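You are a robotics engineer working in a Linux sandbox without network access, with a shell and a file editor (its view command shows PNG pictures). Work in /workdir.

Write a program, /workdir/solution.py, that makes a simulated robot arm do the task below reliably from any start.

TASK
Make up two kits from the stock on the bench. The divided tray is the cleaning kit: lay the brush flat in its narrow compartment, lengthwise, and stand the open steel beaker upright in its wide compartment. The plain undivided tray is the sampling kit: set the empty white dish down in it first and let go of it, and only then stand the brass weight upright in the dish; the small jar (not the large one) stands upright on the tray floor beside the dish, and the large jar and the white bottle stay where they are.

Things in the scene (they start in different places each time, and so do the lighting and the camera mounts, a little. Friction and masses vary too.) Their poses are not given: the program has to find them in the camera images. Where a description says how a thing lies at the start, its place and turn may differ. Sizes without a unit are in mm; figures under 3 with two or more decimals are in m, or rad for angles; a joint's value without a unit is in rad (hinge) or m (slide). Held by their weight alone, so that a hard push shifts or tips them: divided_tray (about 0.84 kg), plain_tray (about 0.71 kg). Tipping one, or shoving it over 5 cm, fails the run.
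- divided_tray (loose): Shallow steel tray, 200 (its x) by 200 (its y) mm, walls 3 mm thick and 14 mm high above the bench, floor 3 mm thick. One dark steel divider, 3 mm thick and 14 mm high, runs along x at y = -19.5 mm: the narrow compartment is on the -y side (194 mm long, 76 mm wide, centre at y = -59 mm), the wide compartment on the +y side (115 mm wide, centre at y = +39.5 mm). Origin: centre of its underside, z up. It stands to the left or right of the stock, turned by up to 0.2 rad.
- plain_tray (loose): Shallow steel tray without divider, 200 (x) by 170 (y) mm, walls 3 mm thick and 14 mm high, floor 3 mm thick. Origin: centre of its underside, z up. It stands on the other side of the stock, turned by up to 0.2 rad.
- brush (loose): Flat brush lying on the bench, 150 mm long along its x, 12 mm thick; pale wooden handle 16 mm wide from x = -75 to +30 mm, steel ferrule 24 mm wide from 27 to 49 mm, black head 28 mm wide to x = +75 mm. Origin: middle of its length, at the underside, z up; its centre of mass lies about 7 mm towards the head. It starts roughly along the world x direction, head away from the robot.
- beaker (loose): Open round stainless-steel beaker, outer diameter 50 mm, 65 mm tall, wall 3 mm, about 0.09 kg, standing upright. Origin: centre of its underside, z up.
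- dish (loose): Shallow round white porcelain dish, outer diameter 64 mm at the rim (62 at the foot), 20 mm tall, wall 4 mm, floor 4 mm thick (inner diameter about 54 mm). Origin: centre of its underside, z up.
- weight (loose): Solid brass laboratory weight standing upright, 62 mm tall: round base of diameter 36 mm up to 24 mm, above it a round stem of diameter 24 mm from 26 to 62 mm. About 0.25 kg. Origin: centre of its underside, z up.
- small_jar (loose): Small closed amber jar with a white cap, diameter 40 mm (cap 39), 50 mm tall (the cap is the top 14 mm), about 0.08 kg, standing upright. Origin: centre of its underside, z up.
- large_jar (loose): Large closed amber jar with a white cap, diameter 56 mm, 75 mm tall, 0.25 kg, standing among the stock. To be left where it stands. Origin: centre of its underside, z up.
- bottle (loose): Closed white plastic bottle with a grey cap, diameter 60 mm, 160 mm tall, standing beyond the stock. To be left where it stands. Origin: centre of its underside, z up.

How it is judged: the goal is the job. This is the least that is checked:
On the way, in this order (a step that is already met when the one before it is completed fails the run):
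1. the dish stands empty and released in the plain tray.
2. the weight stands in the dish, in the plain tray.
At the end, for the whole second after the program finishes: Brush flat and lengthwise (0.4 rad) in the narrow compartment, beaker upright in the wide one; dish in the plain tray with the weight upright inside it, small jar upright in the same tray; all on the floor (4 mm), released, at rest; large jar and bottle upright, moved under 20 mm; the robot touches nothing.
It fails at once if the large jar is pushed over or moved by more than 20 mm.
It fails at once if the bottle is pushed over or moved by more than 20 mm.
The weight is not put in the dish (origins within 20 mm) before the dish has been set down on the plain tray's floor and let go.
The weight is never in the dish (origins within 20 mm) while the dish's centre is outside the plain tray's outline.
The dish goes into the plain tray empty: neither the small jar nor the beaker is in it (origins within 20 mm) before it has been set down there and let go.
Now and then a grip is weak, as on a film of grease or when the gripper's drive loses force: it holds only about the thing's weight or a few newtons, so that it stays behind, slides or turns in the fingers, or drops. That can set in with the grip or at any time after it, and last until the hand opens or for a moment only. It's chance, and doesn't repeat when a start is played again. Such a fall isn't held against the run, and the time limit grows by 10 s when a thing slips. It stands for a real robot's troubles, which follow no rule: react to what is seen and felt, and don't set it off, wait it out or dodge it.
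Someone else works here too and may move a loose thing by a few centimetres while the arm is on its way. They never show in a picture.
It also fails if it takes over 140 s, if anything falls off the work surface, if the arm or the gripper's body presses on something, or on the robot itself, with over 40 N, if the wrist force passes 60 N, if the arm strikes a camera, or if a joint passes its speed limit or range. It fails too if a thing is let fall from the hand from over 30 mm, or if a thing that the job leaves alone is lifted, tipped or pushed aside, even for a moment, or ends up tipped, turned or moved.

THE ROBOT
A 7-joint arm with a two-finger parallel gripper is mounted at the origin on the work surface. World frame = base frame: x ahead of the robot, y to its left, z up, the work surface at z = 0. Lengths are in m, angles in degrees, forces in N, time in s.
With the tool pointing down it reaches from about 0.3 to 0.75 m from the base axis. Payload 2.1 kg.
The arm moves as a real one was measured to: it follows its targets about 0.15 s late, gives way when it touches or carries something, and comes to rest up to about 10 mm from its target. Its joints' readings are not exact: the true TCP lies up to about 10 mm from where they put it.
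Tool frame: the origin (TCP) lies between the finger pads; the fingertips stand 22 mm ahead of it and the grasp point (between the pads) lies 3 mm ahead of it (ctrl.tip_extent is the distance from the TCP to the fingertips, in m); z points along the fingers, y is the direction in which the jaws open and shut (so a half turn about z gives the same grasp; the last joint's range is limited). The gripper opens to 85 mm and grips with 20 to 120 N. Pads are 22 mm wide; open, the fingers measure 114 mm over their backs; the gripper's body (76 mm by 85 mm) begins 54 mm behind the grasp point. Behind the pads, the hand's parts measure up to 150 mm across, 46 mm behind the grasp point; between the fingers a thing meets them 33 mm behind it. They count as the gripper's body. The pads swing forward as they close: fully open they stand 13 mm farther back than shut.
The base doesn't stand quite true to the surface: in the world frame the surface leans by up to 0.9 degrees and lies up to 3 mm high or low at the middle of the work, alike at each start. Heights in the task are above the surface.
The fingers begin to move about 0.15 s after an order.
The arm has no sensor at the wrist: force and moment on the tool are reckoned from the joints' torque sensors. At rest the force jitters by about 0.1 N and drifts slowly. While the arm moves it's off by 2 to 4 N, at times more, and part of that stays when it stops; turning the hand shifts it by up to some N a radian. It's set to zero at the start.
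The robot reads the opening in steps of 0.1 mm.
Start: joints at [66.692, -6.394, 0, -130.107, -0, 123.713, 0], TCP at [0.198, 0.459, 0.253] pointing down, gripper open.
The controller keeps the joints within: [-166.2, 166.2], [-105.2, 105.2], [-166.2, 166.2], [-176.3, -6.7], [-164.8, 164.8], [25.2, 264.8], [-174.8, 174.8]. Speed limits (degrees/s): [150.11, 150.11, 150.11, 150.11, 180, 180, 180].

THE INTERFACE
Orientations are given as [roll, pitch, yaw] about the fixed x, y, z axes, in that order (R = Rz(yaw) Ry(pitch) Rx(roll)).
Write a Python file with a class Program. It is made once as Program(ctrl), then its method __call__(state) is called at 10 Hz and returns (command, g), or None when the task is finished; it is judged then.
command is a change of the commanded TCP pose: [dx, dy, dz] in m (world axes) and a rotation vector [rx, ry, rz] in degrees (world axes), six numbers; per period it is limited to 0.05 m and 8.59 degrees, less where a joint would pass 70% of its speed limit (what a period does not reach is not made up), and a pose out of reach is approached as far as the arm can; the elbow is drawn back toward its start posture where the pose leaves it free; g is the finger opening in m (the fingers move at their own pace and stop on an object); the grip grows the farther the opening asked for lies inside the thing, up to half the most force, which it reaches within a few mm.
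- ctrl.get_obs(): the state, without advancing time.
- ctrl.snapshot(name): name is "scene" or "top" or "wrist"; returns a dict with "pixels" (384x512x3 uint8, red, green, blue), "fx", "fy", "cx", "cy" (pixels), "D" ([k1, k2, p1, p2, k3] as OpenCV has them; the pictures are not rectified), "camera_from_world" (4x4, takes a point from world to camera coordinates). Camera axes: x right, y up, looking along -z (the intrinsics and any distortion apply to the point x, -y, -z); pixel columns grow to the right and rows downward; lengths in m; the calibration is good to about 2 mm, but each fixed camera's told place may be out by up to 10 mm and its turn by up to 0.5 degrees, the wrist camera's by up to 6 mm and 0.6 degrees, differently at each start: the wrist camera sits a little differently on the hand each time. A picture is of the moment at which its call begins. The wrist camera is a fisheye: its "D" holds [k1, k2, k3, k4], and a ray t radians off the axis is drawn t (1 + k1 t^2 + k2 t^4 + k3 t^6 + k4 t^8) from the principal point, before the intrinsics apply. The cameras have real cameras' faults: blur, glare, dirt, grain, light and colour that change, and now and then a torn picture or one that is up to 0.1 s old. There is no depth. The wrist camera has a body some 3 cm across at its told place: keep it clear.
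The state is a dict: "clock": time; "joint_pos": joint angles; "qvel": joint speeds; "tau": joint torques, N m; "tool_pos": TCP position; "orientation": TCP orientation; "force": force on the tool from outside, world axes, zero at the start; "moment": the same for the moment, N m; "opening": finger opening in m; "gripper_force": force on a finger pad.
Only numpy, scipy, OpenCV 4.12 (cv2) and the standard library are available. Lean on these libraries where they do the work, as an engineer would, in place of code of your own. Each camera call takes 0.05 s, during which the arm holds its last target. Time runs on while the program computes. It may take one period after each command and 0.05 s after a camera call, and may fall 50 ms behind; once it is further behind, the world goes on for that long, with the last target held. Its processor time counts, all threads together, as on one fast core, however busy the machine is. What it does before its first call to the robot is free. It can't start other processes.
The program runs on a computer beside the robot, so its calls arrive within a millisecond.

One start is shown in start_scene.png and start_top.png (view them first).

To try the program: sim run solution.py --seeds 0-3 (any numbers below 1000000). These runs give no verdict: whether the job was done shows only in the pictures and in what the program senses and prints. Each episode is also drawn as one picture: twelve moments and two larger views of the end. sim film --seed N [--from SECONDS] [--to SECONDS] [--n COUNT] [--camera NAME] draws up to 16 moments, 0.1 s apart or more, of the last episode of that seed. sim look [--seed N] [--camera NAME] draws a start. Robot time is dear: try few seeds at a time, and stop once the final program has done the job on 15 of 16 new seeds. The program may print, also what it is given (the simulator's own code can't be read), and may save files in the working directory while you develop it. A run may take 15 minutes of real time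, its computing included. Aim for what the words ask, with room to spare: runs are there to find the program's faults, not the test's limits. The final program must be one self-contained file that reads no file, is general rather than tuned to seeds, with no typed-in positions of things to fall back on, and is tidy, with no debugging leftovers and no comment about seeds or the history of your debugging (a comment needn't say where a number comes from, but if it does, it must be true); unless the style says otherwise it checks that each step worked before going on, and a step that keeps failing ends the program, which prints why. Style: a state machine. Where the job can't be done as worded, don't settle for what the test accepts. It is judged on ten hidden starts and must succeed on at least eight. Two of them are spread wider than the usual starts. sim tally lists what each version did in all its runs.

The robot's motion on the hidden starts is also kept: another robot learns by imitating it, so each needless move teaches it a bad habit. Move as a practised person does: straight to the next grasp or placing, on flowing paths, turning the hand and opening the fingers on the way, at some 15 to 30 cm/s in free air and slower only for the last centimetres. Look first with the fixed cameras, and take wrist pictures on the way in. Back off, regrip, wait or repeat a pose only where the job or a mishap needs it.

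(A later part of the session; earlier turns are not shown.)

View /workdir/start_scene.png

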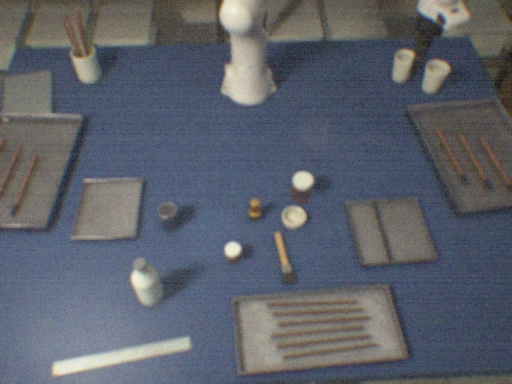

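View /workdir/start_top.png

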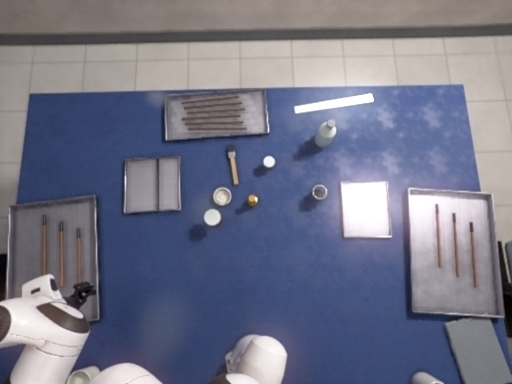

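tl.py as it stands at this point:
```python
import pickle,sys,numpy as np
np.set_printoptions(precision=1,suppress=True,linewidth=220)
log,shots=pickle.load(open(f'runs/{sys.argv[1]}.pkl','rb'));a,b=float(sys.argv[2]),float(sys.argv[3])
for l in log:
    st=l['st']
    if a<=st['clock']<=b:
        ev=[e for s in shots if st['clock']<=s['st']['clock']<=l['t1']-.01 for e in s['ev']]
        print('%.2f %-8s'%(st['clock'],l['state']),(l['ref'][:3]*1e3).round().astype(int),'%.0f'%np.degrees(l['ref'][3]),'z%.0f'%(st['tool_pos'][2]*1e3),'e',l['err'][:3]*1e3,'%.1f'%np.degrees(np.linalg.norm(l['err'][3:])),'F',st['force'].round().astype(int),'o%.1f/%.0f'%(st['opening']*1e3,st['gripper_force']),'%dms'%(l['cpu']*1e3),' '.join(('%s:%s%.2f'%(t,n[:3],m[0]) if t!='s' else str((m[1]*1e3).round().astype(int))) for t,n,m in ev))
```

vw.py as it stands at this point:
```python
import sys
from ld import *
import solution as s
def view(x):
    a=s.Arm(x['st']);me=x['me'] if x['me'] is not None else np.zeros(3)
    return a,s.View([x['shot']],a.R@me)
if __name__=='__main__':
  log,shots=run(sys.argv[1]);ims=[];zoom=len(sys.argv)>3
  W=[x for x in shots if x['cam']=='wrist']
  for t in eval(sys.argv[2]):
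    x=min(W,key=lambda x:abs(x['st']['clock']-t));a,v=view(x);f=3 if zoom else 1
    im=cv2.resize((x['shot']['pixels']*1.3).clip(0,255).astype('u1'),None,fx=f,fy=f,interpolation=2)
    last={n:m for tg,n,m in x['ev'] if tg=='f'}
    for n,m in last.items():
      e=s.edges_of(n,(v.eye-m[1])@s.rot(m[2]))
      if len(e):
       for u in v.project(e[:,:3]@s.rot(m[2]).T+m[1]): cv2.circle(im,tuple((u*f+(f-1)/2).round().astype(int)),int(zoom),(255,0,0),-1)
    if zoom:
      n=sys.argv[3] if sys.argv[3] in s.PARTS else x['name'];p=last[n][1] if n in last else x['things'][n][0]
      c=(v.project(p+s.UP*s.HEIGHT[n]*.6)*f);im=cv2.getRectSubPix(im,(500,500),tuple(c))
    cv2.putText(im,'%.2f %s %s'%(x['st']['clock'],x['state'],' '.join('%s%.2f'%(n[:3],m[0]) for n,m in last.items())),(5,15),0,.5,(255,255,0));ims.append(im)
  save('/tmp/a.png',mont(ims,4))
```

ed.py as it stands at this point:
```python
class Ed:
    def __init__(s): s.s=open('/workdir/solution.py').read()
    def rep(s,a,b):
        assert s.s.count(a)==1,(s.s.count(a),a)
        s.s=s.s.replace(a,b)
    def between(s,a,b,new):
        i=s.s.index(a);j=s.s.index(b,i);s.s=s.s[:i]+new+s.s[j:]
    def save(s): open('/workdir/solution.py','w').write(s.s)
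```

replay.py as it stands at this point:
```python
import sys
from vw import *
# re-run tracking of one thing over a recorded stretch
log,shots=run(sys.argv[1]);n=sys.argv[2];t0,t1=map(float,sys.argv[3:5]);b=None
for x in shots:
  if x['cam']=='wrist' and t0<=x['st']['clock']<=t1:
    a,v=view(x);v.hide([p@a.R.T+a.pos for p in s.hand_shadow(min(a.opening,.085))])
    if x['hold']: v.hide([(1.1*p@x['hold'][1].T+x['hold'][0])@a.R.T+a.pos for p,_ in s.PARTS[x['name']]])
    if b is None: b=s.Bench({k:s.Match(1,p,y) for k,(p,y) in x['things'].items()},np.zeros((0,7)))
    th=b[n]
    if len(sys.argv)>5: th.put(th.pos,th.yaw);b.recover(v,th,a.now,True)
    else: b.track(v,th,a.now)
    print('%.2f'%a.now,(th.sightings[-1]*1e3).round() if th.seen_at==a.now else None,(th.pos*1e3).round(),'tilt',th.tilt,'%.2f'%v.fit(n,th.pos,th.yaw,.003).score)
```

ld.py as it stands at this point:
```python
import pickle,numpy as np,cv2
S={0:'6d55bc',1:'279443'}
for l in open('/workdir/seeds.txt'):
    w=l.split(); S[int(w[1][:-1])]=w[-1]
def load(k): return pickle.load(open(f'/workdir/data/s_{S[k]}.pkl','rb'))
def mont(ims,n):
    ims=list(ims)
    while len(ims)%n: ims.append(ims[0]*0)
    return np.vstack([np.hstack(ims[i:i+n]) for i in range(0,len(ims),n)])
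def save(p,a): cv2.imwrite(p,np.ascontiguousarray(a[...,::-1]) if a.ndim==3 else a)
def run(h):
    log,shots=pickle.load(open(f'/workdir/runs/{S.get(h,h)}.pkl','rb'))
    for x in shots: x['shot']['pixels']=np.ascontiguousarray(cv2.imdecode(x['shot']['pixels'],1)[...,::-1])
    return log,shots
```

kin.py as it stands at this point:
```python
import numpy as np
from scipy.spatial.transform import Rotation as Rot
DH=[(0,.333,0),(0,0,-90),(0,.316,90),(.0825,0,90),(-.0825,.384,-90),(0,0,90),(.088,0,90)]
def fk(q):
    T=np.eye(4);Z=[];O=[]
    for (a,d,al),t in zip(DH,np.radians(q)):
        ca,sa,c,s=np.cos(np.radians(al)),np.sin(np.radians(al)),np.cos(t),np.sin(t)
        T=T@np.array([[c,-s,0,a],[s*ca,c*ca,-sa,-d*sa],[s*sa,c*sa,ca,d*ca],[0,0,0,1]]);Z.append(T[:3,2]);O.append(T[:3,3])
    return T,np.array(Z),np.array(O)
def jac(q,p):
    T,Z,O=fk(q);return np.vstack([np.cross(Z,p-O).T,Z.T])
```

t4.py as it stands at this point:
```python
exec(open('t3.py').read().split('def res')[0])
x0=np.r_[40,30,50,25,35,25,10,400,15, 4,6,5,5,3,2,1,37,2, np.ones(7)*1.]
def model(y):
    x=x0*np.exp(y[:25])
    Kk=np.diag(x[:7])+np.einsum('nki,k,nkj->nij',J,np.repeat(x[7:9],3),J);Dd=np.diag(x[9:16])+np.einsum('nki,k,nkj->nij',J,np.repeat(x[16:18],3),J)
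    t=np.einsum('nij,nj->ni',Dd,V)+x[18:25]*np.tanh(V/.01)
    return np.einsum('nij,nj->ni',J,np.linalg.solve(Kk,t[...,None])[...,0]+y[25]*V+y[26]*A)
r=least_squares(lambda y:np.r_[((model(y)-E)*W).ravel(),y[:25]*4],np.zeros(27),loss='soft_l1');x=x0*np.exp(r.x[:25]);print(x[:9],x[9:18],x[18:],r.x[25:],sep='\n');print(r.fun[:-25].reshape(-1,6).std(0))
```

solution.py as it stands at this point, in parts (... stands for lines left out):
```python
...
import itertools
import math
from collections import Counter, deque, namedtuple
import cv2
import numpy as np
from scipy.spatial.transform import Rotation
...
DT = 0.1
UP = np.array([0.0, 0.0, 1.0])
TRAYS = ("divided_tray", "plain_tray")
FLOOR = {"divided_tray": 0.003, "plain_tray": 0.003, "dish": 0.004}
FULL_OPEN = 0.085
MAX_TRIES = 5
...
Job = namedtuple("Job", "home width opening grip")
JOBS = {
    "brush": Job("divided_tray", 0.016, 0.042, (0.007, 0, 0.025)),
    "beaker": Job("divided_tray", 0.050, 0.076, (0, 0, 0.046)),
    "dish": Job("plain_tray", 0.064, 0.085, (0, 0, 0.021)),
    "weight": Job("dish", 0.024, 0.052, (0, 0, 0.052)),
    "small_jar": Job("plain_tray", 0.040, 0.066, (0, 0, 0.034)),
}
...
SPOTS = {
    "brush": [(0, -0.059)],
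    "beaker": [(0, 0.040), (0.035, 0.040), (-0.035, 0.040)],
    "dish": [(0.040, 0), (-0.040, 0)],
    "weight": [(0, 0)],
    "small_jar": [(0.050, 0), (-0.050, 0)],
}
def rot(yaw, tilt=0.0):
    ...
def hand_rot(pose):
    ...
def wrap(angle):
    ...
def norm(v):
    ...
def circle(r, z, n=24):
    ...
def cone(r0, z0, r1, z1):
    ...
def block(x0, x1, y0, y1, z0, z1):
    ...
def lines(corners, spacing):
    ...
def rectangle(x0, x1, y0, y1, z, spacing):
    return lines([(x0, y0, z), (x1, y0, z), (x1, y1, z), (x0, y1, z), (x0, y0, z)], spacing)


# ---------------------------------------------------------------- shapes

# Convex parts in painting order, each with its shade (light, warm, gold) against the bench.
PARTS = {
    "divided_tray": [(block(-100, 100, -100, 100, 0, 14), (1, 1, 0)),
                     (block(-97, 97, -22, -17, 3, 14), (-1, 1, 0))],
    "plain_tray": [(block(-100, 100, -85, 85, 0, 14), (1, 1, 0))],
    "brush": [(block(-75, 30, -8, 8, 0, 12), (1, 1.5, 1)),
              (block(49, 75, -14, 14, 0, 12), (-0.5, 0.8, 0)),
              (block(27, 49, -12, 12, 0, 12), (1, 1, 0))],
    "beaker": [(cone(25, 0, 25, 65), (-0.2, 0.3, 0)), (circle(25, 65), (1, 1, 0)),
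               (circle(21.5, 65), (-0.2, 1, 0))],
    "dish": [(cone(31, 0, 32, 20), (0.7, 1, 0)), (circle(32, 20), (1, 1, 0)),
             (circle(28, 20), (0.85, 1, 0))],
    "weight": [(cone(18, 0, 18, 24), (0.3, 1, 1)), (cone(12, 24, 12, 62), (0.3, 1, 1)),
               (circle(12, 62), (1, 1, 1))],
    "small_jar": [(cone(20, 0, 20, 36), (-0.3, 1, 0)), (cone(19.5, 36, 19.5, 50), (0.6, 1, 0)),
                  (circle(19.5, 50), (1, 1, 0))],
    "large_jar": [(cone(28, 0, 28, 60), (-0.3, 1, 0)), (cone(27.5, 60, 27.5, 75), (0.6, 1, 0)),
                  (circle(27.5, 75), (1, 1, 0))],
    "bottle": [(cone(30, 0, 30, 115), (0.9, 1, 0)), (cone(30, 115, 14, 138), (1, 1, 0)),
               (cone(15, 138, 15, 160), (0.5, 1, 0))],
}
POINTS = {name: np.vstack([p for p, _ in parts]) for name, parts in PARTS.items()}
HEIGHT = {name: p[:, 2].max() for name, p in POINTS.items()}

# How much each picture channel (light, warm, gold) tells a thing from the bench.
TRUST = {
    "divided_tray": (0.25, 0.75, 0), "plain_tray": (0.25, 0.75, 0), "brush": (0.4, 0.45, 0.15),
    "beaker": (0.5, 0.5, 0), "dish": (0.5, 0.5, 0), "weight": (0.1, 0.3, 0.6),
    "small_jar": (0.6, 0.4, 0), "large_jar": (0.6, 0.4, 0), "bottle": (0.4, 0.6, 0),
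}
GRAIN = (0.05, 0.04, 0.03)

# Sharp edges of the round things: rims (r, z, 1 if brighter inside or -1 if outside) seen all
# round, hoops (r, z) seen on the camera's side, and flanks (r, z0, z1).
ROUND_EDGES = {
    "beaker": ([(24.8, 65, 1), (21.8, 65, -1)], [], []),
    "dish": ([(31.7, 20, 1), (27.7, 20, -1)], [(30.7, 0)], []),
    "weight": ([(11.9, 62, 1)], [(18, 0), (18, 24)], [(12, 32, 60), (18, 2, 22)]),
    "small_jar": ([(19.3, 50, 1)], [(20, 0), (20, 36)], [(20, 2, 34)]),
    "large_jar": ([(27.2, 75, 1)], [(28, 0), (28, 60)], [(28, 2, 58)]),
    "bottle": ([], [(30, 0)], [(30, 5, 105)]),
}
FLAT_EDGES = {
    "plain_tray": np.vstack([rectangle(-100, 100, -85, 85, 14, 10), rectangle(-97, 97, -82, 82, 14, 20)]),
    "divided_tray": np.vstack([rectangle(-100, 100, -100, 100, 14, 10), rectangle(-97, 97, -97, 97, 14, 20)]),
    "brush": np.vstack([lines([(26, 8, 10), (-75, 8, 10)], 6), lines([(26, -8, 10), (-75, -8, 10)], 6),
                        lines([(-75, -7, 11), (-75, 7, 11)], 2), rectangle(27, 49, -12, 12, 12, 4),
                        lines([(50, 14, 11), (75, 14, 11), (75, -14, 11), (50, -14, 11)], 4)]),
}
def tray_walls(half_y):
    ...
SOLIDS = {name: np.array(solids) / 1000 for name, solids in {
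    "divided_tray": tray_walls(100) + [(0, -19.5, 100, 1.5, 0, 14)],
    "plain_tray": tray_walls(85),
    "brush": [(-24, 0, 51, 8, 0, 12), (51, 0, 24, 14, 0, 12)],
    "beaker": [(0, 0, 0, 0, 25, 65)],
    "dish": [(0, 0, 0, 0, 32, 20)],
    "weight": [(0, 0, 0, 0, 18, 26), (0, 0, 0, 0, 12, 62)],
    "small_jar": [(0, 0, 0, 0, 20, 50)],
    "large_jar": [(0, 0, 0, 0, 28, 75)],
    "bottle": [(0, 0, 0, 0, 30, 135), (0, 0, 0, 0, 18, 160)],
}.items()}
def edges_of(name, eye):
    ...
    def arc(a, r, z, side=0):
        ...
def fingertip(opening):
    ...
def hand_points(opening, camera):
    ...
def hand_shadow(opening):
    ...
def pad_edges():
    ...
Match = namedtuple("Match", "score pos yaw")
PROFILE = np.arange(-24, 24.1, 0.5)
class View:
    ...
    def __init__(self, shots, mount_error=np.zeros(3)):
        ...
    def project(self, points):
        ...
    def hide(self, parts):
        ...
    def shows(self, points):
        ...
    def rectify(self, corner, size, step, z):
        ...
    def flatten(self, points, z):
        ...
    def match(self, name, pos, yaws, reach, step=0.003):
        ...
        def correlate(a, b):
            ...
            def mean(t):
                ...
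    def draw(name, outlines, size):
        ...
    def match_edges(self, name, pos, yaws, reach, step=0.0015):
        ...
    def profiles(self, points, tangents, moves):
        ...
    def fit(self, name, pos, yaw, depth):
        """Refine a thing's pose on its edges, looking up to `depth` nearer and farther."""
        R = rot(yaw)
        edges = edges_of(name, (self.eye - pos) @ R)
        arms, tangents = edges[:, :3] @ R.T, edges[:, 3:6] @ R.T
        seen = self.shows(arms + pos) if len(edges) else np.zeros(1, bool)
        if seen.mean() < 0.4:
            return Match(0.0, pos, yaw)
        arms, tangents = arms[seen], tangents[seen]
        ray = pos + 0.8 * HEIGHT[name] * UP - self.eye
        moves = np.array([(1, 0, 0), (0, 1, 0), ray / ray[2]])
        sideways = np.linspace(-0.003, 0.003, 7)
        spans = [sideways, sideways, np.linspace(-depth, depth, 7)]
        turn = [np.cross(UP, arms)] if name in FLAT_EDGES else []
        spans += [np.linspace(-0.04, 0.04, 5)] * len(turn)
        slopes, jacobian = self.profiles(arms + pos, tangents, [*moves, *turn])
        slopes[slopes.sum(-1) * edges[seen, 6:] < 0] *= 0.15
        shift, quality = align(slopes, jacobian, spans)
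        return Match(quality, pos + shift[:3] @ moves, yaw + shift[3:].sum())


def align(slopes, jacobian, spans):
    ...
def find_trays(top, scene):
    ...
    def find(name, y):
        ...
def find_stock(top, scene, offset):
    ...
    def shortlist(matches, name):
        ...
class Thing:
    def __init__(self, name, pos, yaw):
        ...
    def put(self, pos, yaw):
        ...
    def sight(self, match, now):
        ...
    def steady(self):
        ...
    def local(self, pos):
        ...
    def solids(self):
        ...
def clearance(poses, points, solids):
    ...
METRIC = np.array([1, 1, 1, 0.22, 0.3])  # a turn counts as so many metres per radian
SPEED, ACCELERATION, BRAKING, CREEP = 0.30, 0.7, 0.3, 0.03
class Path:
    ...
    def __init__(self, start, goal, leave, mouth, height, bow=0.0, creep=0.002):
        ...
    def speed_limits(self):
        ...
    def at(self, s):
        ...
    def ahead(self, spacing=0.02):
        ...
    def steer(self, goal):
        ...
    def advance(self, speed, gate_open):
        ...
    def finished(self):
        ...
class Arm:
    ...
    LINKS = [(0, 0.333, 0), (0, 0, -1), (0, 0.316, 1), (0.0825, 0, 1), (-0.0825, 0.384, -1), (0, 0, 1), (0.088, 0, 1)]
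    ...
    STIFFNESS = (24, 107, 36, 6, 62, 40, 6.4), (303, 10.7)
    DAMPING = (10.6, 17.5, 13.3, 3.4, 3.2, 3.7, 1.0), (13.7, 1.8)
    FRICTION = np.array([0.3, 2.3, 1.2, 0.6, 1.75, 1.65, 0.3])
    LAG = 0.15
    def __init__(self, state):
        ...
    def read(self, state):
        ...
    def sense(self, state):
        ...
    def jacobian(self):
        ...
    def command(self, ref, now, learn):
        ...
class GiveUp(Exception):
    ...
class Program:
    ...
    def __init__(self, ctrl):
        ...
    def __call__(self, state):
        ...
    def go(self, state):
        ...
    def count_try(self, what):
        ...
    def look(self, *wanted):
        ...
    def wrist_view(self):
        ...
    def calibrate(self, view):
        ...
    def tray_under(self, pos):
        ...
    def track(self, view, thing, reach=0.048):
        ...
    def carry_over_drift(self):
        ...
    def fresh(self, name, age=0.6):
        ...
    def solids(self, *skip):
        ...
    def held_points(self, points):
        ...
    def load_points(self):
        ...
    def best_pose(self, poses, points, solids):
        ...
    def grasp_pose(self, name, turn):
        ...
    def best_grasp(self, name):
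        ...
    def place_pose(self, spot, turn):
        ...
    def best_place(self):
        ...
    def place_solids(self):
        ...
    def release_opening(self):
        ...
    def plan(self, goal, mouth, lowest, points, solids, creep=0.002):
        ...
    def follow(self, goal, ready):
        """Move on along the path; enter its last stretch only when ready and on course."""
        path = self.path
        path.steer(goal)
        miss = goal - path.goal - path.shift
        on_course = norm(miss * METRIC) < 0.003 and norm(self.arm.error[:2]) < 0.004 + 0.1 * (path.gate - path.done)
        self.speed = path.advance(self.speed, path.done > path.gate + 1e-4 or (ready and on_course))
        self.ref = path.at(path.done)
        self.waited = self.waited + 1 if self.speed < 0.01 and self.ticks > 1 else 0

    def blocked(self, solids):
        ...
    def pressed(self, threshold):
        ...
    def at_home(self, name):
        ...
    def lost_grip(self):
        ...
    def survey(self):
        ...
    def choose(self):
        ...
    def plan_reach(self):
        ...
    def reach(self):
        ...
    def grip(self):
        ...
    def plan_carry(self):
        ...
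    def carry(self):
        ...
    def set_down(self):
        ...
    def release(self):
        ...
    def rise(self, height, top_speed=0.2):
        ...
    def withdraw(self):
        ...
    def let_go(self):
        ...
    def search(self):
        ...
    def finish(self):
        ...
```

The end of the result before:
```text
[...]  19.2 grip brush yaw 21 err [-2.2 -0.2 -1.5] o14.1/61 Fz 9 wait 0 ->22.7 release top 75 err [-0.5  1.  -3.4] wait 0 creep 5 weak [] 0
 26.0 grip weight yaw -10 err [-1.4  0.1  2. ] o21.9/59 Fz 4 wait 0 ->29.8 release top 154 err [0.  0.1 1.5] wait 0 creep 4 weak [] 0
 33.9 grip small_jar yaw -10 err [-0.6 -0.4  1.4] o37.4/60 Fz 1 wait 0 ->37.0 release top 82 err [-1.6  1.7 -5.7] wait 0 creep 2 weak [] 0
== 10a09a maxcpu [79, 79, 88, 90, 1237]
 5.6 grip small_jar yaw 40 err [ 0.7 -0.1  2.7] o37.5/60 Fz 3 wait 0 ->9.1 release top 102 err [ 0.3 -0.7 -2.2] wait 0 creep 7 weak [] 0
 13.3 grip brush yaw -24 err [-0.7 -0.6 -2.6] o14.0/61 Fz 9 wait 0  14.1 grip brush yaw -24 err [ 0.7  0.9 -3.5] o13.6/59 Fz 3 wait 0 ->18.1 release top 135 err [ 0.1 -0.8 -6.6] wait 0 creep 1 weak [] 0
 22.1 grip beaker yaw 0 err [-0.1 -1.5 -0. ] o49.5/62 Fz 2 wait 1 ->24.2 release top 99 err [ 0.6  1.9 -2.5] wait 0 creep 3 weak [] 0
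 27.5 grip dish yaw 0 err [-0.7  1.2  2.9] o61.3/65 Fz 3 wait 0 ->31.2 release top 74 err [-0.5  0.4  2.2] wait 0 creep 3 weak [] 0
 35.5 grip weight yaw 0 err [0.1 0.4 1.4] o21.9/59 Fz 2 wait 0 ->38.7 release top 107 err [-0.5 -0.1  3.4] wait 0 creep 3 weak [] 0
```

```bash
cd /workdir; ls -t pics | head -6; f(){ sed 's/F \[[^]]*\]//;s/ e \[[^]]*\]//' | cut -c1-250; }; python3 tl.py 6d55bc 19 38.7 | grep -E "f:(wei|dis)" | f; echo; python3 tl.py bf5f9c 14 38 | grep -E "f:pla" | f;  python3 tl.py 10a09a 15.5 25 | grep -E "f:(div|bru)|set_|relea" | f
```

```text
film_44_20.png
film_44_11.png
film_44_9.png
film_44_6.png
film_44_5.png
film_44_0.png
19.06 carry    [ 521 -219  112] -20 z117 1.0  o21.8/59 65ms f:wei1.00 f:dis0.21 e:dis0.14 f:dis0.20 f:dis0.17 [ 501 -238   13] f:pla0.64 m:pla0.85 f:pla0.65 f:pla0.66 [ 461 -243   15]
19.31 carry    [ 504 -235  108] -20 z113 0.7  o21.8/59 30ms f:wei0.88 f:dis0.48 e:dis0.17 f:dis0.47 f:dis0.48 [ 501 -238   13]
19.56 carry    [ 500 -238   94] -20 z110 0.6  o21.8/59 16ms f:wei0.85 f:dis0.71 [ 501 -240   13]
19.81 carry    [ 501 -239   92] -20 z101 0.5  o21.8/59 20ms f:wei0.85 f:dis0.76 [ 501 -240   12]
20.06 carry    [ 501 -240   92] -20 z94 0.4  o21.8/59 20ms f:wei0.93 f:dis0.70 [ 501 -240   12]
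20.31 carry    [ 501 -240   92] -20 z94 0.5  o21.8/59 14ms f:wei0.90 f:dis0.77 [ 501 -240   12]
21.56 reach    [ 501 -240   89] -20 z69 0.5  o41.4/0 36ms f:wei0.71 [ 504 -240   13] f:dis0.61 e:dis0.21 f:dis0.64 f:dis0.63 [ 501 -239   13]
21.81 reach    [ 502 -234  122] -20 z84 0.5  o42.0/0 19ms f:wei0.70 [ 504 -240   12]
22.31 reach    [ 529 -144  145] -20 z139 0.7  o42.0/0 26ms f:sma0.80 f:dis0.39 e:dis0.15 f:dis0.38 f:dis0.38 [ 501 -240   12]
22.81 reach    [559 -40 136] -20 z146 0.2  o64.0/0 41ms f:sma0.63 m:sma0.84 f:sma0.65 f:sma0.55 [565 -14   9] f:wei0.43 m:wei0.53 f:wei0.75 f:wei0.77
23.31 reach    [567 -12  82] -20 z119 0.4  o64.0/0 32ms f:sma0.73 [568 -11   9] f:dis0.07 e:dis0.09 f:dis0.09 f:dis0.09
25.21 carry    [541 -53 147] -20 z113 0.7  o37.4/60 61ms f:sma0.64 f:pla0.41 m:pla0.64 f:pla0.34 f:pla0.36 f:dis0.12 e:dis0.09 f:dis0.16 f:dis0.12
25.46 carry    [ 508 -103  153] -20 z143 0.5  o37.4/60 67ms f:sma0.18 f:sma0.20 f:sma0.17 f:sma0.16 f:sma0.20 f:sma0.20 f:sma0.14 f:pla0.49 m:pla0.74 f:pla0.51 f:pla0.47 f:wei0.45 m:wei0.53 f:wei0.68 f:wei0.74
25.96 carry    [ 443 -200  153] -20 z155 0.4  o37.4/60 32ms f:sma0.68 f:pla0.69 [ 462 -239   19] f:dis0.33 e:dis0.12 f:dis0.32 f:dis0.34 [ 501 -240   12]
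28.76 reach    [ 414 -222  143] -20 z99 0.6  o58.0/0 72ms f:dis0.36 e:dis0.08 f:dis0.28 f:dis0.27
29.01 reach    [ 428 -174  156] -20 z138 0.5  o63.8/0 23ms f:wei0.69
30.26 reach    [473 -29  73] -20 z109 0.4  o74.0/0 23ms f:bea0.67 [474 -28   6] f:wei0.36 m:wei0.47 f:wei0.74 f:wei0.75 [ 515 -251   14]
30.51 reach    [474 -28  59] -20 z79 0.6  o74.0/0 31ms f:bea0.56 m:bea0.41 f:bea0.57 f:bea0.61 [473 -27   7] f:dis0.05 e:dis0.04 f:dis0.13 f:dis0.12
31.46 carry    [477 -18  84] -20 z54 0.2  o48.1/63 28ms f:bea0.62 f:dis0.16 e:dis0.07 f:dis0.40 f:dis0.42
31.71 carry    [493  25  96] -18 z78 0.7  o48.1/63 13ms f:bea0.66 f:wei0.73 [ 518 -256   10]
31.96 carry    [514  81  98] -17 z97 0.7  o48.1/63 20ms f:bea0.56 f:dis0.04 e:dis0.07 f:dis0.14 f:dis0.12
36.81 reach    [542 -78 163] -10 z164 0.6  o48.0/0 21ms f:wei0.58 m:wei0.51 f:wei0.70 f:wei0.79 [ 512 -256    8] f:dis0.04 e:dis0.07 f:dis0.10 f:dis0.12
37.06 reach    [ 531 -139  163] -10 z164 0.7  o48.0/0 30ms f:wei0.55 m:wei0.49 f:wei0.78 f:wei0.77 [ 509 -247   12] f:pla0.67
37.31 reach    [ 519 -193  160] -10 z164 0.4  o48.0/0 16ms f:wei0.69 [ 508 -248   10] f:sma0.18 m:sma0.20 [ 409 -247   10]
37.56 reach    [ 511 -232  146] -10 z163 0.4  o48.0/0 21ms f:wei0.75 [ 506 -246    8] f:dis0.21 e:dis0.14 f:dis0.23 f:dis0.24 [ 501 -240   12]
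37.81 reach    [ 507 -247  121] -10 z150 0.5  o48.0/0 46ms f:wei0.68 [ 504 -244    9] f:pla0.63 m:pla0.79 f:pla0.62 f:pla0.66 [ 459 -244   13]
38.06 reach    [ 505 -245   91] -10 z128 0.5  o48.0/0 22ms f:wei0.76 [ 504 -242    9] f:dis0.64 e:dis0.24 f:dis0.64 f:dis0.62 [ 501 -241   14]
38.31 reach    [ 504 -242   72] -10 z99 0.8  o48.0/0 20ms f:wei0.77 [ 503 -241   13] f:sma0.31 m:sma0.22 [ 409 -247   10]

14.13 carry    [ 510 -298   76] 0 z56 0.4  o61.8/65 21ms f:dis0.93 f:pla0.86 [ 389 -412    5] f:bru0.84 [ 432 -209    7]
14.38 carry    [ 477 -345   76] 0 z74 0.5  o61.8/65 56ms f:dis0.82 f:pla0.60 m:pla0.68 f:pla0.65 f:pla0.69 [ 388 -410    6] f:bru0.75 [ 431 -210    7]
14.63 carry    [ 451 -383   75] 0 z74 0.6  o61.8/65 118ms f:dis0.89 f:pla0.61 m:pla0.83 f:pla0.53 f:pla0.65 [ 391 -408    1] f:bru0.62 m:bru0.75 f:bru0.60 f:bru0.64 [ 428 -211    8]
14.88 carry    [ 435 -407   70] 0 z77 0.6  o61.8/65 18ms f:dis0.85 f:pla0.70 [ 389 -406    2]
15.13 carry    [ 431 -411   55] 0 z72 0.6  o61.8/65 20ms f:dis0.79 f:pla0.81 [ 391 -405    2]
16.58 reach    [ 433 -371  116] 4 z84 0.6  o82.0/0 18ms f:pla0.65 [ 389 -404    2]
17.08 reach    [ 436 -263  119] 16 z119 0.3  o40.7/0 121ms f:bru0.58 m:bru0.76 f:bru0.59 f:bru0.60 f:pla0.57 m:pla0.84 f:pla0.52 f:pla0.65 [ 391 -406   -1]
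28.18 carry    [ 458 -348  154] -10 z159 0.2  o21.9/59 61ms f:wei0.95 f:dis0.74 [ 436 -414   16] f:pla0.65 m:pla0.82 f:pla0.66 f:pla0.71 [ 392 -412   -3]
28.43 carry    [ 444 -392  142] -10 z154 0.6  o21.9/59 23ms f:wei0.88 f:dis0.77 [ 434 -415   15] f:pla0.66 [ 390 -410   -3]
28.68 carry    [ 437 -412  119] -10 z143 0.7  o21.9/59 75ms f:wei0.86 f:dis0.86 [ 433 -414   14] f:pla0.63 m:pla0.82 f:pla0.84 f:pla0.76 [ 387 -417    1]
28.93 carry    [ 435 -414   94] -10 z124 0.2  o21.9/59 23ms f:wei0.95 f:dis0.95 [ 433 -414   13] f:pla0.86 [ 388 -415    0]
30.68 reach    [ 446 -375  136] -10 z114 0.7  o42.0/0 20ms f:pla0.75 [ 388 -414    1]
31.43 reach    [ 498 -203  141] -10 z144 0.7  o64.0/0 71ms f:pla0.54 m:pla0.67 f:pla0.51 f:pla0.65 [ 394 -411   -4]
35.08 carry    [ 435 -233   82] -10 z83 0.5  o37.4/60 54ms f:sma0.78 f:pla0.60 m:pla0.44 f:pla0.47 f:pla0.74
35.33 carry    [ 407 -286   82] -10 z81 0.2  o37.4/60 34ms f:sma0.82 f:pla0.68 f:dis0.45 e:dis0.43 f:dis0.59 f:dis0.60
35.58 carry    [ 379 -334   82] -10 z82 0.5  o37.4/60 71ms f:sma0.77 f:pla0.50 m:pla0.47 f:pla0.53 f:pla0.56 [ 385 -406    4] f:wei0.64 m:wei0.55 f:wei0.72 f:wei0.70
35.83 carry    [ 355 -370   80] -10 z87 0.7  o37.4/60 19ms f:sma0.79 f:pla0.73 [ 383 -404   -2]
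36.08 carry    [ 339 -392   76] -10 z80 0.4  o37.4/60 19ms f:sma0.92 f:pla0.73 [ 383 -403   -1]
36.33 carry    [ 335 -397   64] -10 z74 0.7  o37.4/60 13ms f:sma0.95 f:pla0.89 [ 384 -402    1]
15.77 carry    [ 609 -150  132] -12 z141 0.7  o13.6/59 68ms f:div0.63 m:div0.59 f:div0.50 f:div0.50 [ 599 -404   -3] f:dis0.34 m:dis0.79 f:dis0.68 f:dis0.68 [ 408 -247    9]
16.02 carry    [ 608 -208  128] -9 z137 0.3  o13.6/59 20ms f:div0.76 [ 594 -398    1]
16.27 carry    [ 607 -266  125] -7 z128 0.5  o13.6/59 20ms f:div0.66 [ 591 -395    1]
16.52 carry    [ 604 -323  121] -4 z126 0.4  o13.6/59 69ms f:div0.64 m:div0.75 f:div0.62 f:div0.66 [ 589 -392    2] f:bea0.24 m:bea0.64 f:bea0.82 f:bea0.79 [ 621 -181    8]
16.77 carry    [ 602 -378  116] -2 z123 0.1  o13.6/59 67ms f:div0.64 m:div0.76 f:div0.59 f:div0.63 [ 587 -391    1] f:bea0.78
17.02 carry    [ 598 -422  104] 0 z118 0.1  o13.6/59 79ms f:div0.64 m:div0.77 f:div0.62 f:div0.61 [ 586 -389    2]
17.27 carry    [ 596 -445   80] 1 z109 0.2  o13.6/59 17ms f:div0.66 [ 585 -388    3]
17.52 carry    [ 594 -447   54] 1 z86 0.4  o13.6/59 17ms f:div0.67 [ 584 -386    2]
17.97 set_down [ 593 -447   31] 1 z44 0.3  o13.6/59 4ms 
18.07 release  [ 593 -447   43] 1 z43 0.3  o13.6/60 1ms 
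18.17 release  [ 593 -447   43] 1 z43 0.4  o13.6/60 1ms 
18.27 release  [ 593 -447   43] 1 z44 0.6  o13.6/59 2ms 
18.47 reach    [ 593 -447   64] 1 z40 0.7  o33.4/0 18ms f:bru0.80 [ 584 -448   20]
18.97 reach    [ 596 -424  142] 1 z90 0.8  o34.0/0 14ms f:bru0.79 [ 584 -449   20]
19.22 reach    [ 602 -374  159] 1 z127 0.6  o34.0/0 22ms f:div0.73 [ 585 -388    1]
19.47 reach    [ 610 -315  160] 1 z148 0.7  o62.0/0 14ms f:bru0.87 [ 585 -449   15]
19.72 reach    [ 617 -255  159] 0 z160 1.0  o74.0/0 90ms f:bea0.62 m:bea0.67 f:bea0.79 f:bea0.79 f:div0.60 m:div0.71 f:div0.57 f:div0.58 [ 587 -390    1]
20.22 reach    [ 621 -184  128] 0 z155 0.4  o74.0/0 19ms f:bea0.93 [ 622 -182    7] f:bru0.83
20.47 reach    [ 622 -181  102] 0 z140 0.6  o74.0/0 22ms f:bea0.97 [ 623 -181    8] f:div0.67
22.27 carry    [ 623 -187   86] 0 z57 0.5  o49.5/62 58ms f:bea0.94 f:div0.63 m:div0.47 f:div0.81 f:div0.92 [ 603 -393    7]
22.52 carry    [ 627 -227   98] 0 z80 0.5  o49.5/62 44ms f:bea0.78 f:div0.63 m:div0.62 f:div0.81 f:div0.78 [ 603 -393    5]
22.77 carry    [ 632 -283   99] 0 z99 0.6  o49.5/62 13ms f:bea0.85 f:div0.65 [ 603 -392    2]
23.02 carry    [ 635 -325   99] 0 z100 0.6  o49.5/62 78ms f:bea0.82 f:div0.59 m:div0.56 f:div0.53 f:div0.65 [ 600 -390    4] f:bru0.85
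23.27 carry    [ 635 -346   95] 0 z98 0.5  o49.5/62 51ms f:bea0.70 f:div0.64 m:div0.63 f:div0.59 f:div0.60 [ 599 -390    3] f:bru0.86 [ 588 -450   16]
23.52 carry    [ 634 -349   76] 0 z95 0.4  o49.5/62 18ms f:bea0.73 f:div0.71 [ 598 -389    2] f:bru0.85 [ 588 -450   15]
23.87 set_down [ 633 -349   59] 0 z70 0.4  o49.5/62 1ms 
23.97 set_down [ 633 -349   56] 0 z63 0.5  o49.5/62 1ms 
24.07 set_down [ 633 -349   53] 0 z61 0.5  o49.5/62 1ms 
24.17 release  [ 633 -349   60] 0 z60 0.5  o49.5/62 1ms 
24.27 release  [ 633 -349   60] 0 z60 0.5  o49.5/62 1ms 
24.37 release  [ 633 -349   60] 0 z61 0.5  o49.5/62 1ms 
24.57 reach    [ 633 -349   81] 0 z59 0.5  o67.7/0 27ms f:bea0.72 [ 632 -350   13] f:bru0.87 [ 588 -448   16]
```

```bash
cd /workdir; python3 tl.py 6d55bc 19.4 20.6 | cut -c1-110; python3 vw.py bf5f9c "[14.13,14.88,28.7,36.3]"; cp /tmp/a.png /tmp/b.png; python3 vw.py 10a09a "[16.5,17.27,22.5,23.5]"; python3 -c "
import cv2,numpy as np
a=np.vstack([cv2.imread('/tmp/%s.png'%x) for x in 'ba']);a=np.vstack([a[:,:1024],a[:,1024:]]);cv2.imwrite('/tmp/a.png',cv2.resize(a,None,fx=1.4,fy=1.4,interpolation=0))"
```

View /tmp/a.png

```text
19.46 carry    [ 501 -238  104] -20 z111 e [-3.6 -4.6 -0.4] 0.6 F [ 4 -5 -2] o21.8/59 2ms 
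19.56 carry    [ 500 -238   94] -20 z110 e [-3.6 -4.4 -0.5] 0.6 F [ 5 -3 -2] o21.8/59 16ms f:wei0.85 f:dis0.71
19.71 carry    [ 500 -238   92] -20 z105 e [-3.5 -4.8 -0.7] 0.4 F [ 3 -5 -1] o21.8/59 1ms 
19.81 carry    [ 501 -239   92] -20 z101 e [-3.6 -4.4 -1.4] 0.5 F [ 3 -6 -2] o21.8/59 20ms f:wei0.85 f:dis0.76
19.96 carry    [ 501 -240   92] -20 z94 e [-3.7 -3.2 -0.6] 0.3 F [ 3 -4 -3] o21.8/59 1ms 
20.06 carry    [ 501 -240   92] -20 z94 e [-4.9 -1.5 -1.4] 0.4 F [ 4 -3 -3] o21.8/59 20ms f:wei0.93 f:dis0.70 
20.21 carry    [ 501 -240   92] -20 z95 e [-4.5  0.7 -2.1] 0.5 F [ 3 -4 -3] o21.8/59 2ms 
20.31 carry    [ 501 -240   92] -20 z94 e [-4.   1.3 -2.1] 0.5 F [ 3 -5 -3] o21.8/59 14ms f:wei0.90 f:dis0.77 
20.46 carry    [ 501 -240   85] -20 z94 e [-2.5  1.7 -1.2] 0.6 F [ 5 -5 -4] o21.8/59 1ms 
20.56 carry    [ 501 -240   79] -20 z93 e [-1.2  1.6 -0.8] 0.6 F [ 6 -5 -3] o21.8/59 5ms
```

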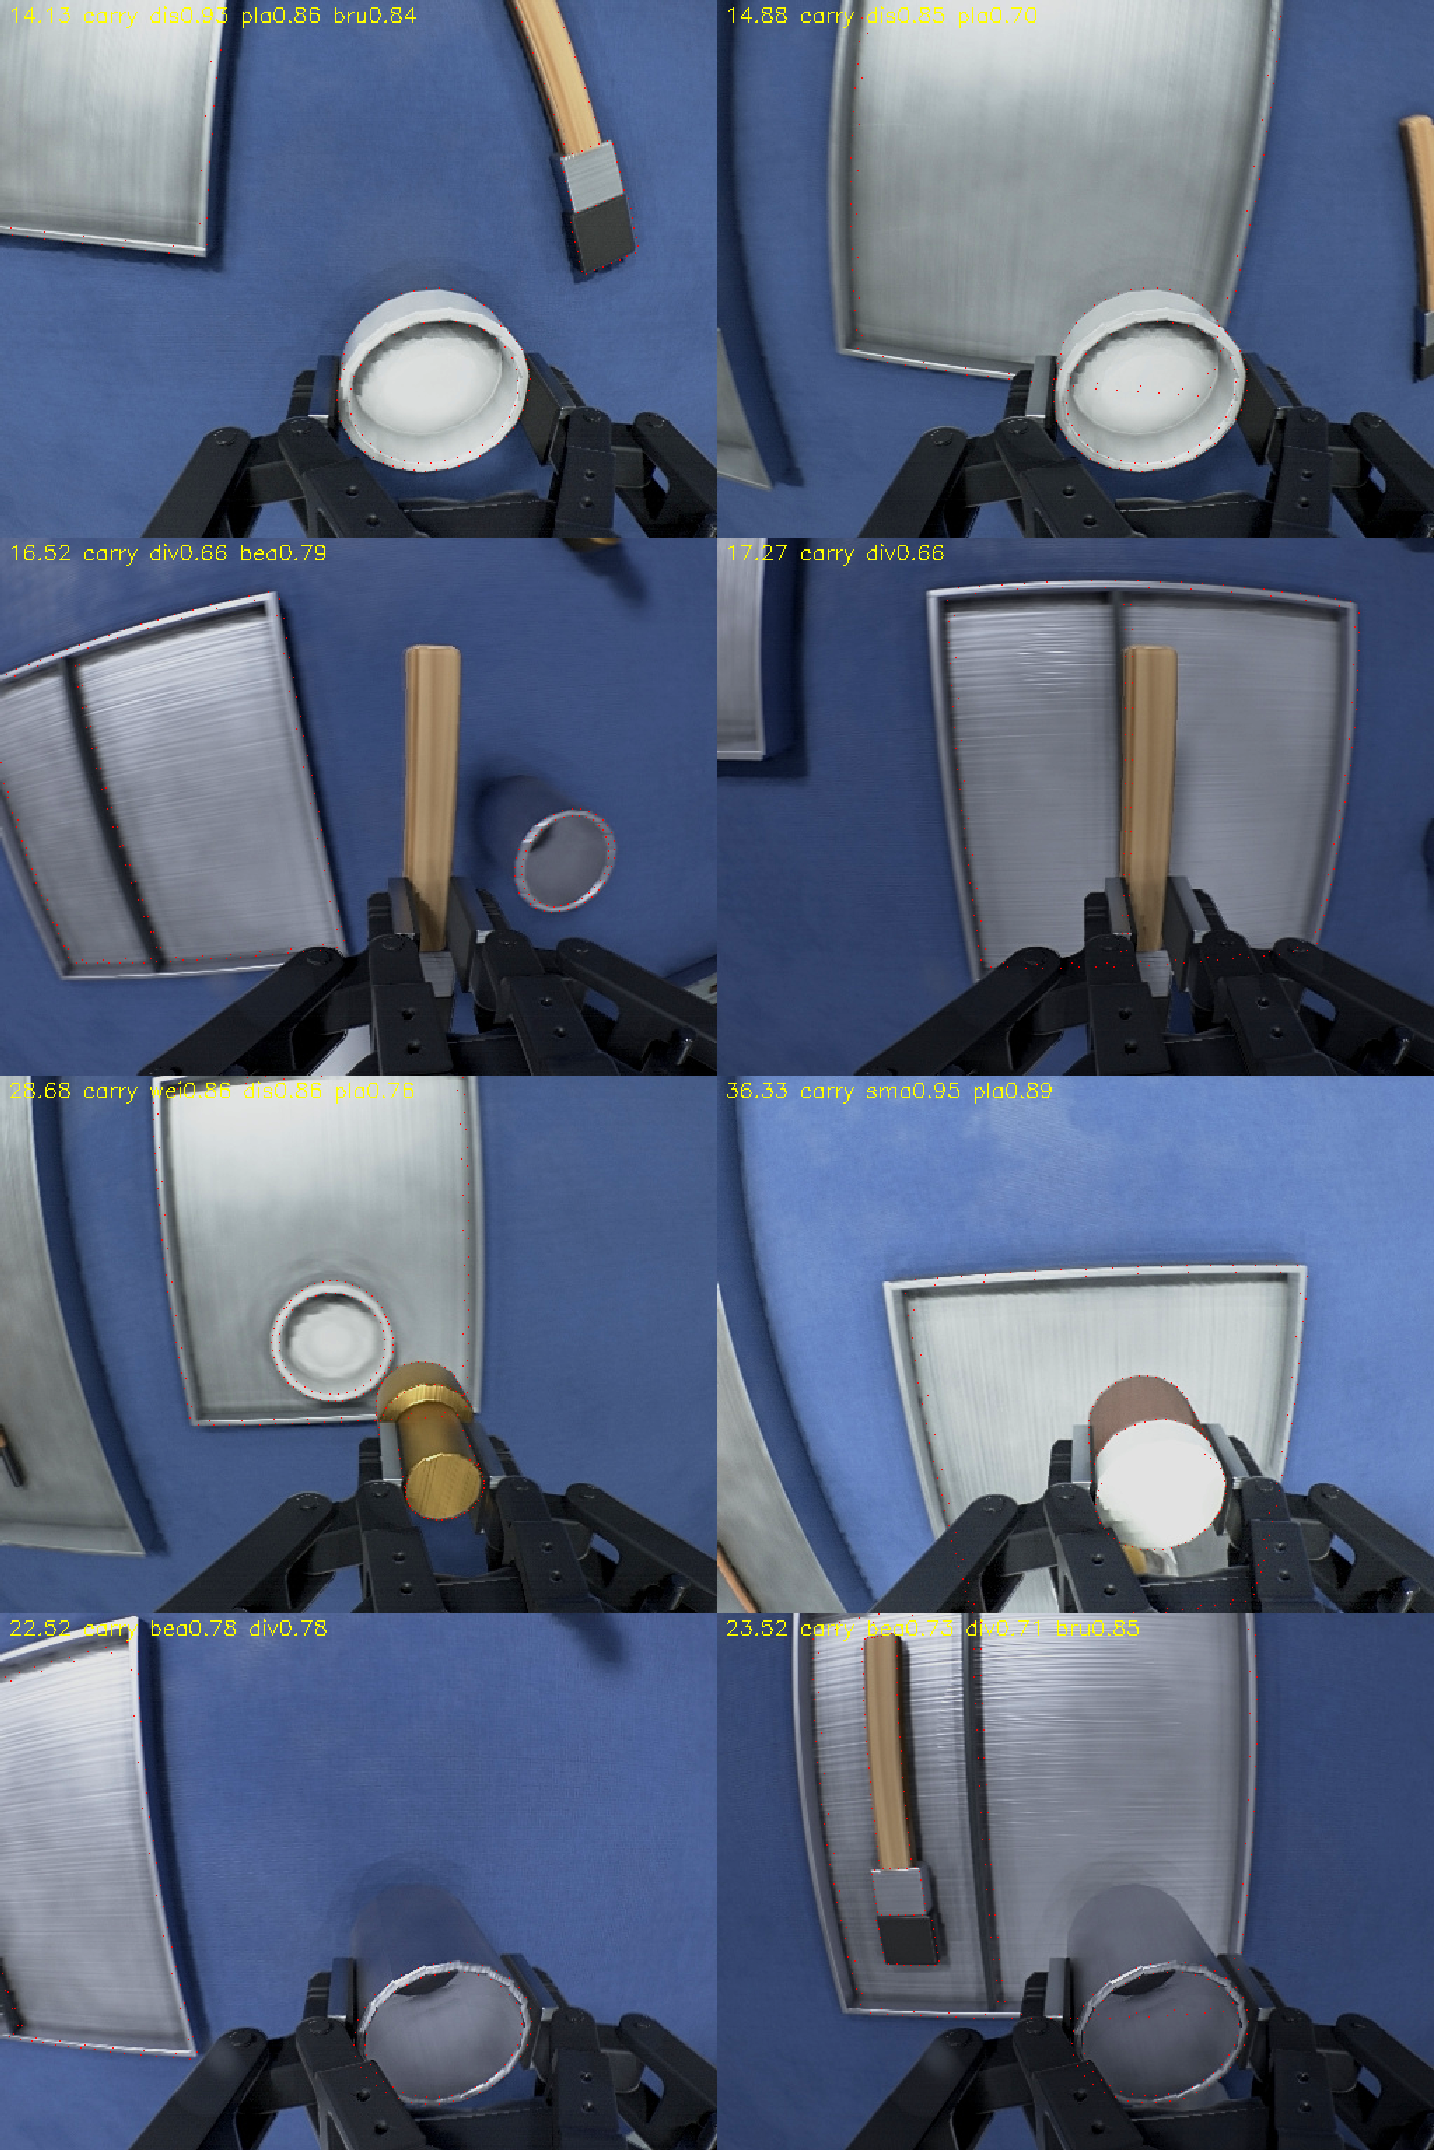

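```bash
cd /workdir; python3 - <<'E'
from ed import Ed
e=Ed()
e.between('    "plain_tray": np.vstack([rect','    "brush": np.vstack([lines','''    "plain_tray": rectangle(-100, 100, -85, 85, 14, 8, 1),
    "divided_tray": rectangle(-100, 100, -100, 100, 14, 8, 1),
''')
e.rep('moves, spans, brightness=(1, 1)):','moves, spans, weights):')
e.rep('''        Also returns the share''','''        Edges are sought in the light and warm channels, with these weights.
        Also returns the share''')
e.rep('slopes = np.gradient(values[..., :2], 0.5, axis=1)','slopes = np.gradient(values[..., :2], 0.5, axis=1) * np.float32(weights)')
e.rep('slopes @ brightness * sides','slopes.sum(-1) * sides')
e.rep('brightness=(1, 0))','(1, 0))')
e.rep('''        shift, quality, bleached = self.align(arms + pos, tangents, edges[seen, 6], [*moves, *turn], spans)
''','''        weights = (0.15, 2) if name in TRAYS else (1, 1)  # a tray's rim is one of many lines, but the only change of colour
        shift, quality, bleached = self.align(arms + pos, tangents, edges[seen, 6], [*moves, *turn], spans, weights)
''')
e.rep('''        sideways = np.linspace(-0.003, 0.003, 7)
''','''        if name in TRAYS:
            depth *= 2
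        sideways = np.linspace(-1, 1, 7) * (0.005 if name in TRAYS else 0.003)
''')
e.rep('''        if not (distant and thing.seen_close and norm(fit.pos[:2] - thing.pos[:2]) < 0.015):''','''        if not (distant and thing.seen_close and (on_tray or norm(fit.pos[:2] - thing.pos[:2]) < 0.018)):''')
e.rep('def follow(self, goal, ready=True):','def follow(self, goal, ready=True, tolerance=0.005):')
e.rep('< 0.004 + 0.1 * (path.gate','< tolerance + 0.1 * (path.gate')
e.rep('''        self.follow(self.place_pose(*self.place), not home or self.fresh(home, 1.5) or self.waited > 10)''','''        ready = not home or self.fresh(home, 1.5) or self.waited > 10
        self.follow(self.place_pose(*self.place), ready, 0.0045 if home == "dish" else 0.007)''')
e.save()
E
python3 replay.py bf5f9c plain_tray 14 15.2;python3 replay.py bf5f9c plain_tray 35 36.4;python3 replay.py 10a09a divided_tray 15.7 17.6; python3 replay.py 10a09a divided_tray 22.2 23.6; python3 replay.py e88ded divided_tray 6.5 8; python3 replay.py 6d55bc plain_tray 12 13.6
cat > t13.py <<'E'
import glob
from ld import *;from kin import *
from scipy.optimize import least_squares
np.set_printoptions(precision=3,suppress=True,linewidth=160)
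D=[]
for f in glob.glob('runs/*.pkl'):
  log,_=pickle.load(open(f,'rb'))
  for i in range(3,len(log)-1):
    l=log[i];st=l['st']
    if any(x['state'] not in('reach','carry') for x in log[i-3:i+1]):continue
    R=Rot.from_euler('xyz',st['orientation'],degrees=True)
    # target as it was on average 0.06 s ago
    T=[];P=[];Q=[]
    for j in (i-2,i-1):
      for t,x in ((log[j]['t1'],log[j-1]),(log[j]['t1']+.1,log[j])):T.append(t);P.append(np.r_[x['sent']-st['tool_pos'],(Rot.from_matrix(x['sentR'])*R.inv()).as_rotvec()])
    e=np.array([np.interp(st['clock']-np.array([.02,.05,.08]),T,c).mean() for c in np.array(P).T])
    a=np.radians(log[i+1]['st']['qvel']-log[i-1]['st']['qvel'])/(log[i+1]['st']['clock']-log[i-1]['st']['clock'])
    D.append((jac(st['joint_pos'],st['tool_pos']),np.radians(st['qvel']),a,e))
J,V,A,E=[np.array(x) for x in zip(*D)];print(len(D))
W=np.array([1,1,1,.2,.2,.2])*1e3
x0=np.r_[24,107,36,6,62,40,6.4,303,10.7, 10.6,17.5,13.3,3.4,3.2,3.7,1,13.7,1.8, .3,2.3,1.2,.6,1.75,1.65,.3]
def model(y):
    x=x0*np.exp(y[:25])
    Kk=np.diag(x[:7])+(J.transpose(0,2,1)*np.repeat(x[7:9],3))@J;Dd=np.diag(x[9:16])+(J.transpose(0,2,1)*np.repeat(x[16:18],3))@J
    t=np.einsum('nij,nj->ni',Dd,V)+x[18:25]*np.tanh(V/.02)
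    return np.einsum('nij,nj->ni',J,np.linalg.solve(Kk,t[...,None])[...,0]+y[25]*V+y[26]*A)
y0=np.r_[np.zeros(25),-.037,.008];print('old',((model(y0)-E)*W).std(0))
r=least_squares(lambda y:np.r_[((model(y)-E)*W).ravel(),y[:25]*12],y0,loss='soft_l1');x=x0*np.exp(r.x[:25]);print(x[:9],x[9:18],x[18:],r.x[25:],sep='\n');print(r.fun[:-25].reshape(-1,6).std(0),r.fun[:-25].reshape(-1,6).mean(0))
E
python3 t13.py
```

```text
14.13 [ 389. -412.    5. -125.] [ 389. -412.    5.] tilt 0.0 1.00
14.38 [ 389. -410.    6. -119.] [ 389. -410.    5.] tilt 0.0 0.94
14.63 [ 383. -410.   16. -117.] [ 389. -410.    6.] tilt 0.0 0.94
14.88 [ 381. -410.   14. -117.] [ 383. -410.   10.] tilt 0.0 0.96
15.13 [ 383. -410.   12. -124.] [ 383. -410.   12.] tilt 0.0 0.95
35.08 [ 394. -409.    7. -125.] [ 394. -409.    7.] tilt 0.0 0.90
35.33 [ 388. -404.   13. -120.] [ 388. -404.   10.] tilt 0.0 0.92
35.58 [ 386. -405.   15. -126.] [ 388. -405.   13.] tilt 0.0 0.78
35.83 [ 383. -406.   14. -124.] [ 386. -405.   14.] tilt 0.0 0.88
36.08 [ 381. -407.   12. -127.] [ 383. -406.   13.] tilt 0.0 0.94
36.33 [ 381. -407.   11. -125.] [ 381. -407.   13.] tilt 0.0 1.00
15.77 [ 608. -399.    3.   23.] [ 608. -399.    3.] tilt 0.0 0.94
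16.02 [ 605. -396.    5.   36.] [ 605. -396.    4.] tilt 0.0 0.90
16.27 [ 603. -393.    5.   36.] [ 605. -396.    5.] tilt 0.0 0.78
16.52 [ 600. -391.    5.   36.] [ 603. -393.    5.] tilt 0.0 0.72
16.77 [ 595. -387.    9.   28.] [ 600. -391.    5.] tilt 0.0 0.85
17.02 [ 593. -389.    4.   35.] [ 595. -389.    5.] tilt 0.0 0.72
17.27 [ 586. -394.   12.   30.] [ 593. -389.    5.] tilt 0.0 0.84
17.52 [ 585. -393.    9.   25.] [ 586. -393.    9.] tilt 0.0 0.84
22.27 [ 586. -400.   -6.   21.] [ 586. -400.   -6.] tilt 0.0 0.76
22.52 [ 590. -394.    4.   29.] [ 590. -394.   -1.] tilt 0.0 0.68
22.77 [ 590. -392.    4.   35.] [ 590. -394.    4.] tilt 0.0 0.76
23.02 [ 587. -390.    6.   38.] [ 590. -392.    4.] tilt 0.0 0.73
23.27 [ 587. -390.    4.   38.] [ 587. -390.    4.] tilt 0.0 0.81
23.52 [ 590. -394.   15.   29.] [ 587. -390.    4.] tilt 0.0 0.93
6.69 None [438. 373.  13.] tilt 0.0 0.00
6.94 [ 432.  370.   12. -136.] [432. 370.  12.] tilt 0.0 0.00
7.19 [ 429.  366.   14. -144.] [429. 366.  13.] tilt 0.0 0.85
7.44 [ 434.  367.    3. -150.] [432. 367.  12.] tilt 0.0 0.91
7.69 [ 435.  367.    3. -146.] [434. 367.   7.] tilt 0.0 0.93
7.94 [ 435.  367.    3. -146.] [435. 367.   3.] tilt 0.0 0.89
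12.11 [ 465. -238.   14.  120.] [ 465. -238.   14.] tilt 0.0 0.78
12.36 [ 465. -238.   22.  120.] [ 465. -238.   18.] tilt 0.0 0.85
12.61 [ 462. -242.   18.  118.] [ 465. -238.   18.] tilt 0.0 0.95
12.86 [ 459. -243.   13.  115.] [ 462. -242.   16.] tilt 0.0 0.93
13.11 [ 459. -242.   11.  112.] [ 459. -242.   14.] tilt 0.0 0.94
2378
old [2.091 2.88  2.771 1.563 1.316 1.102]
[ 93.403  71.802  87.999  16.422  76.826  52.848   1.865 306.318   3.182]
[19.058 13.087 15.494  5.903 11.61   7.265  0.338 13.193  0.524]
[0.662 1.376 0.85  0.418 1.763 1.532 0.066]
[-0.026  0.009]
[1.871 2.683 1.984 1.267 1.174 0.902] [ 0.274  0.434 -1.547 -0.136  0.542 -0.31 ]
```

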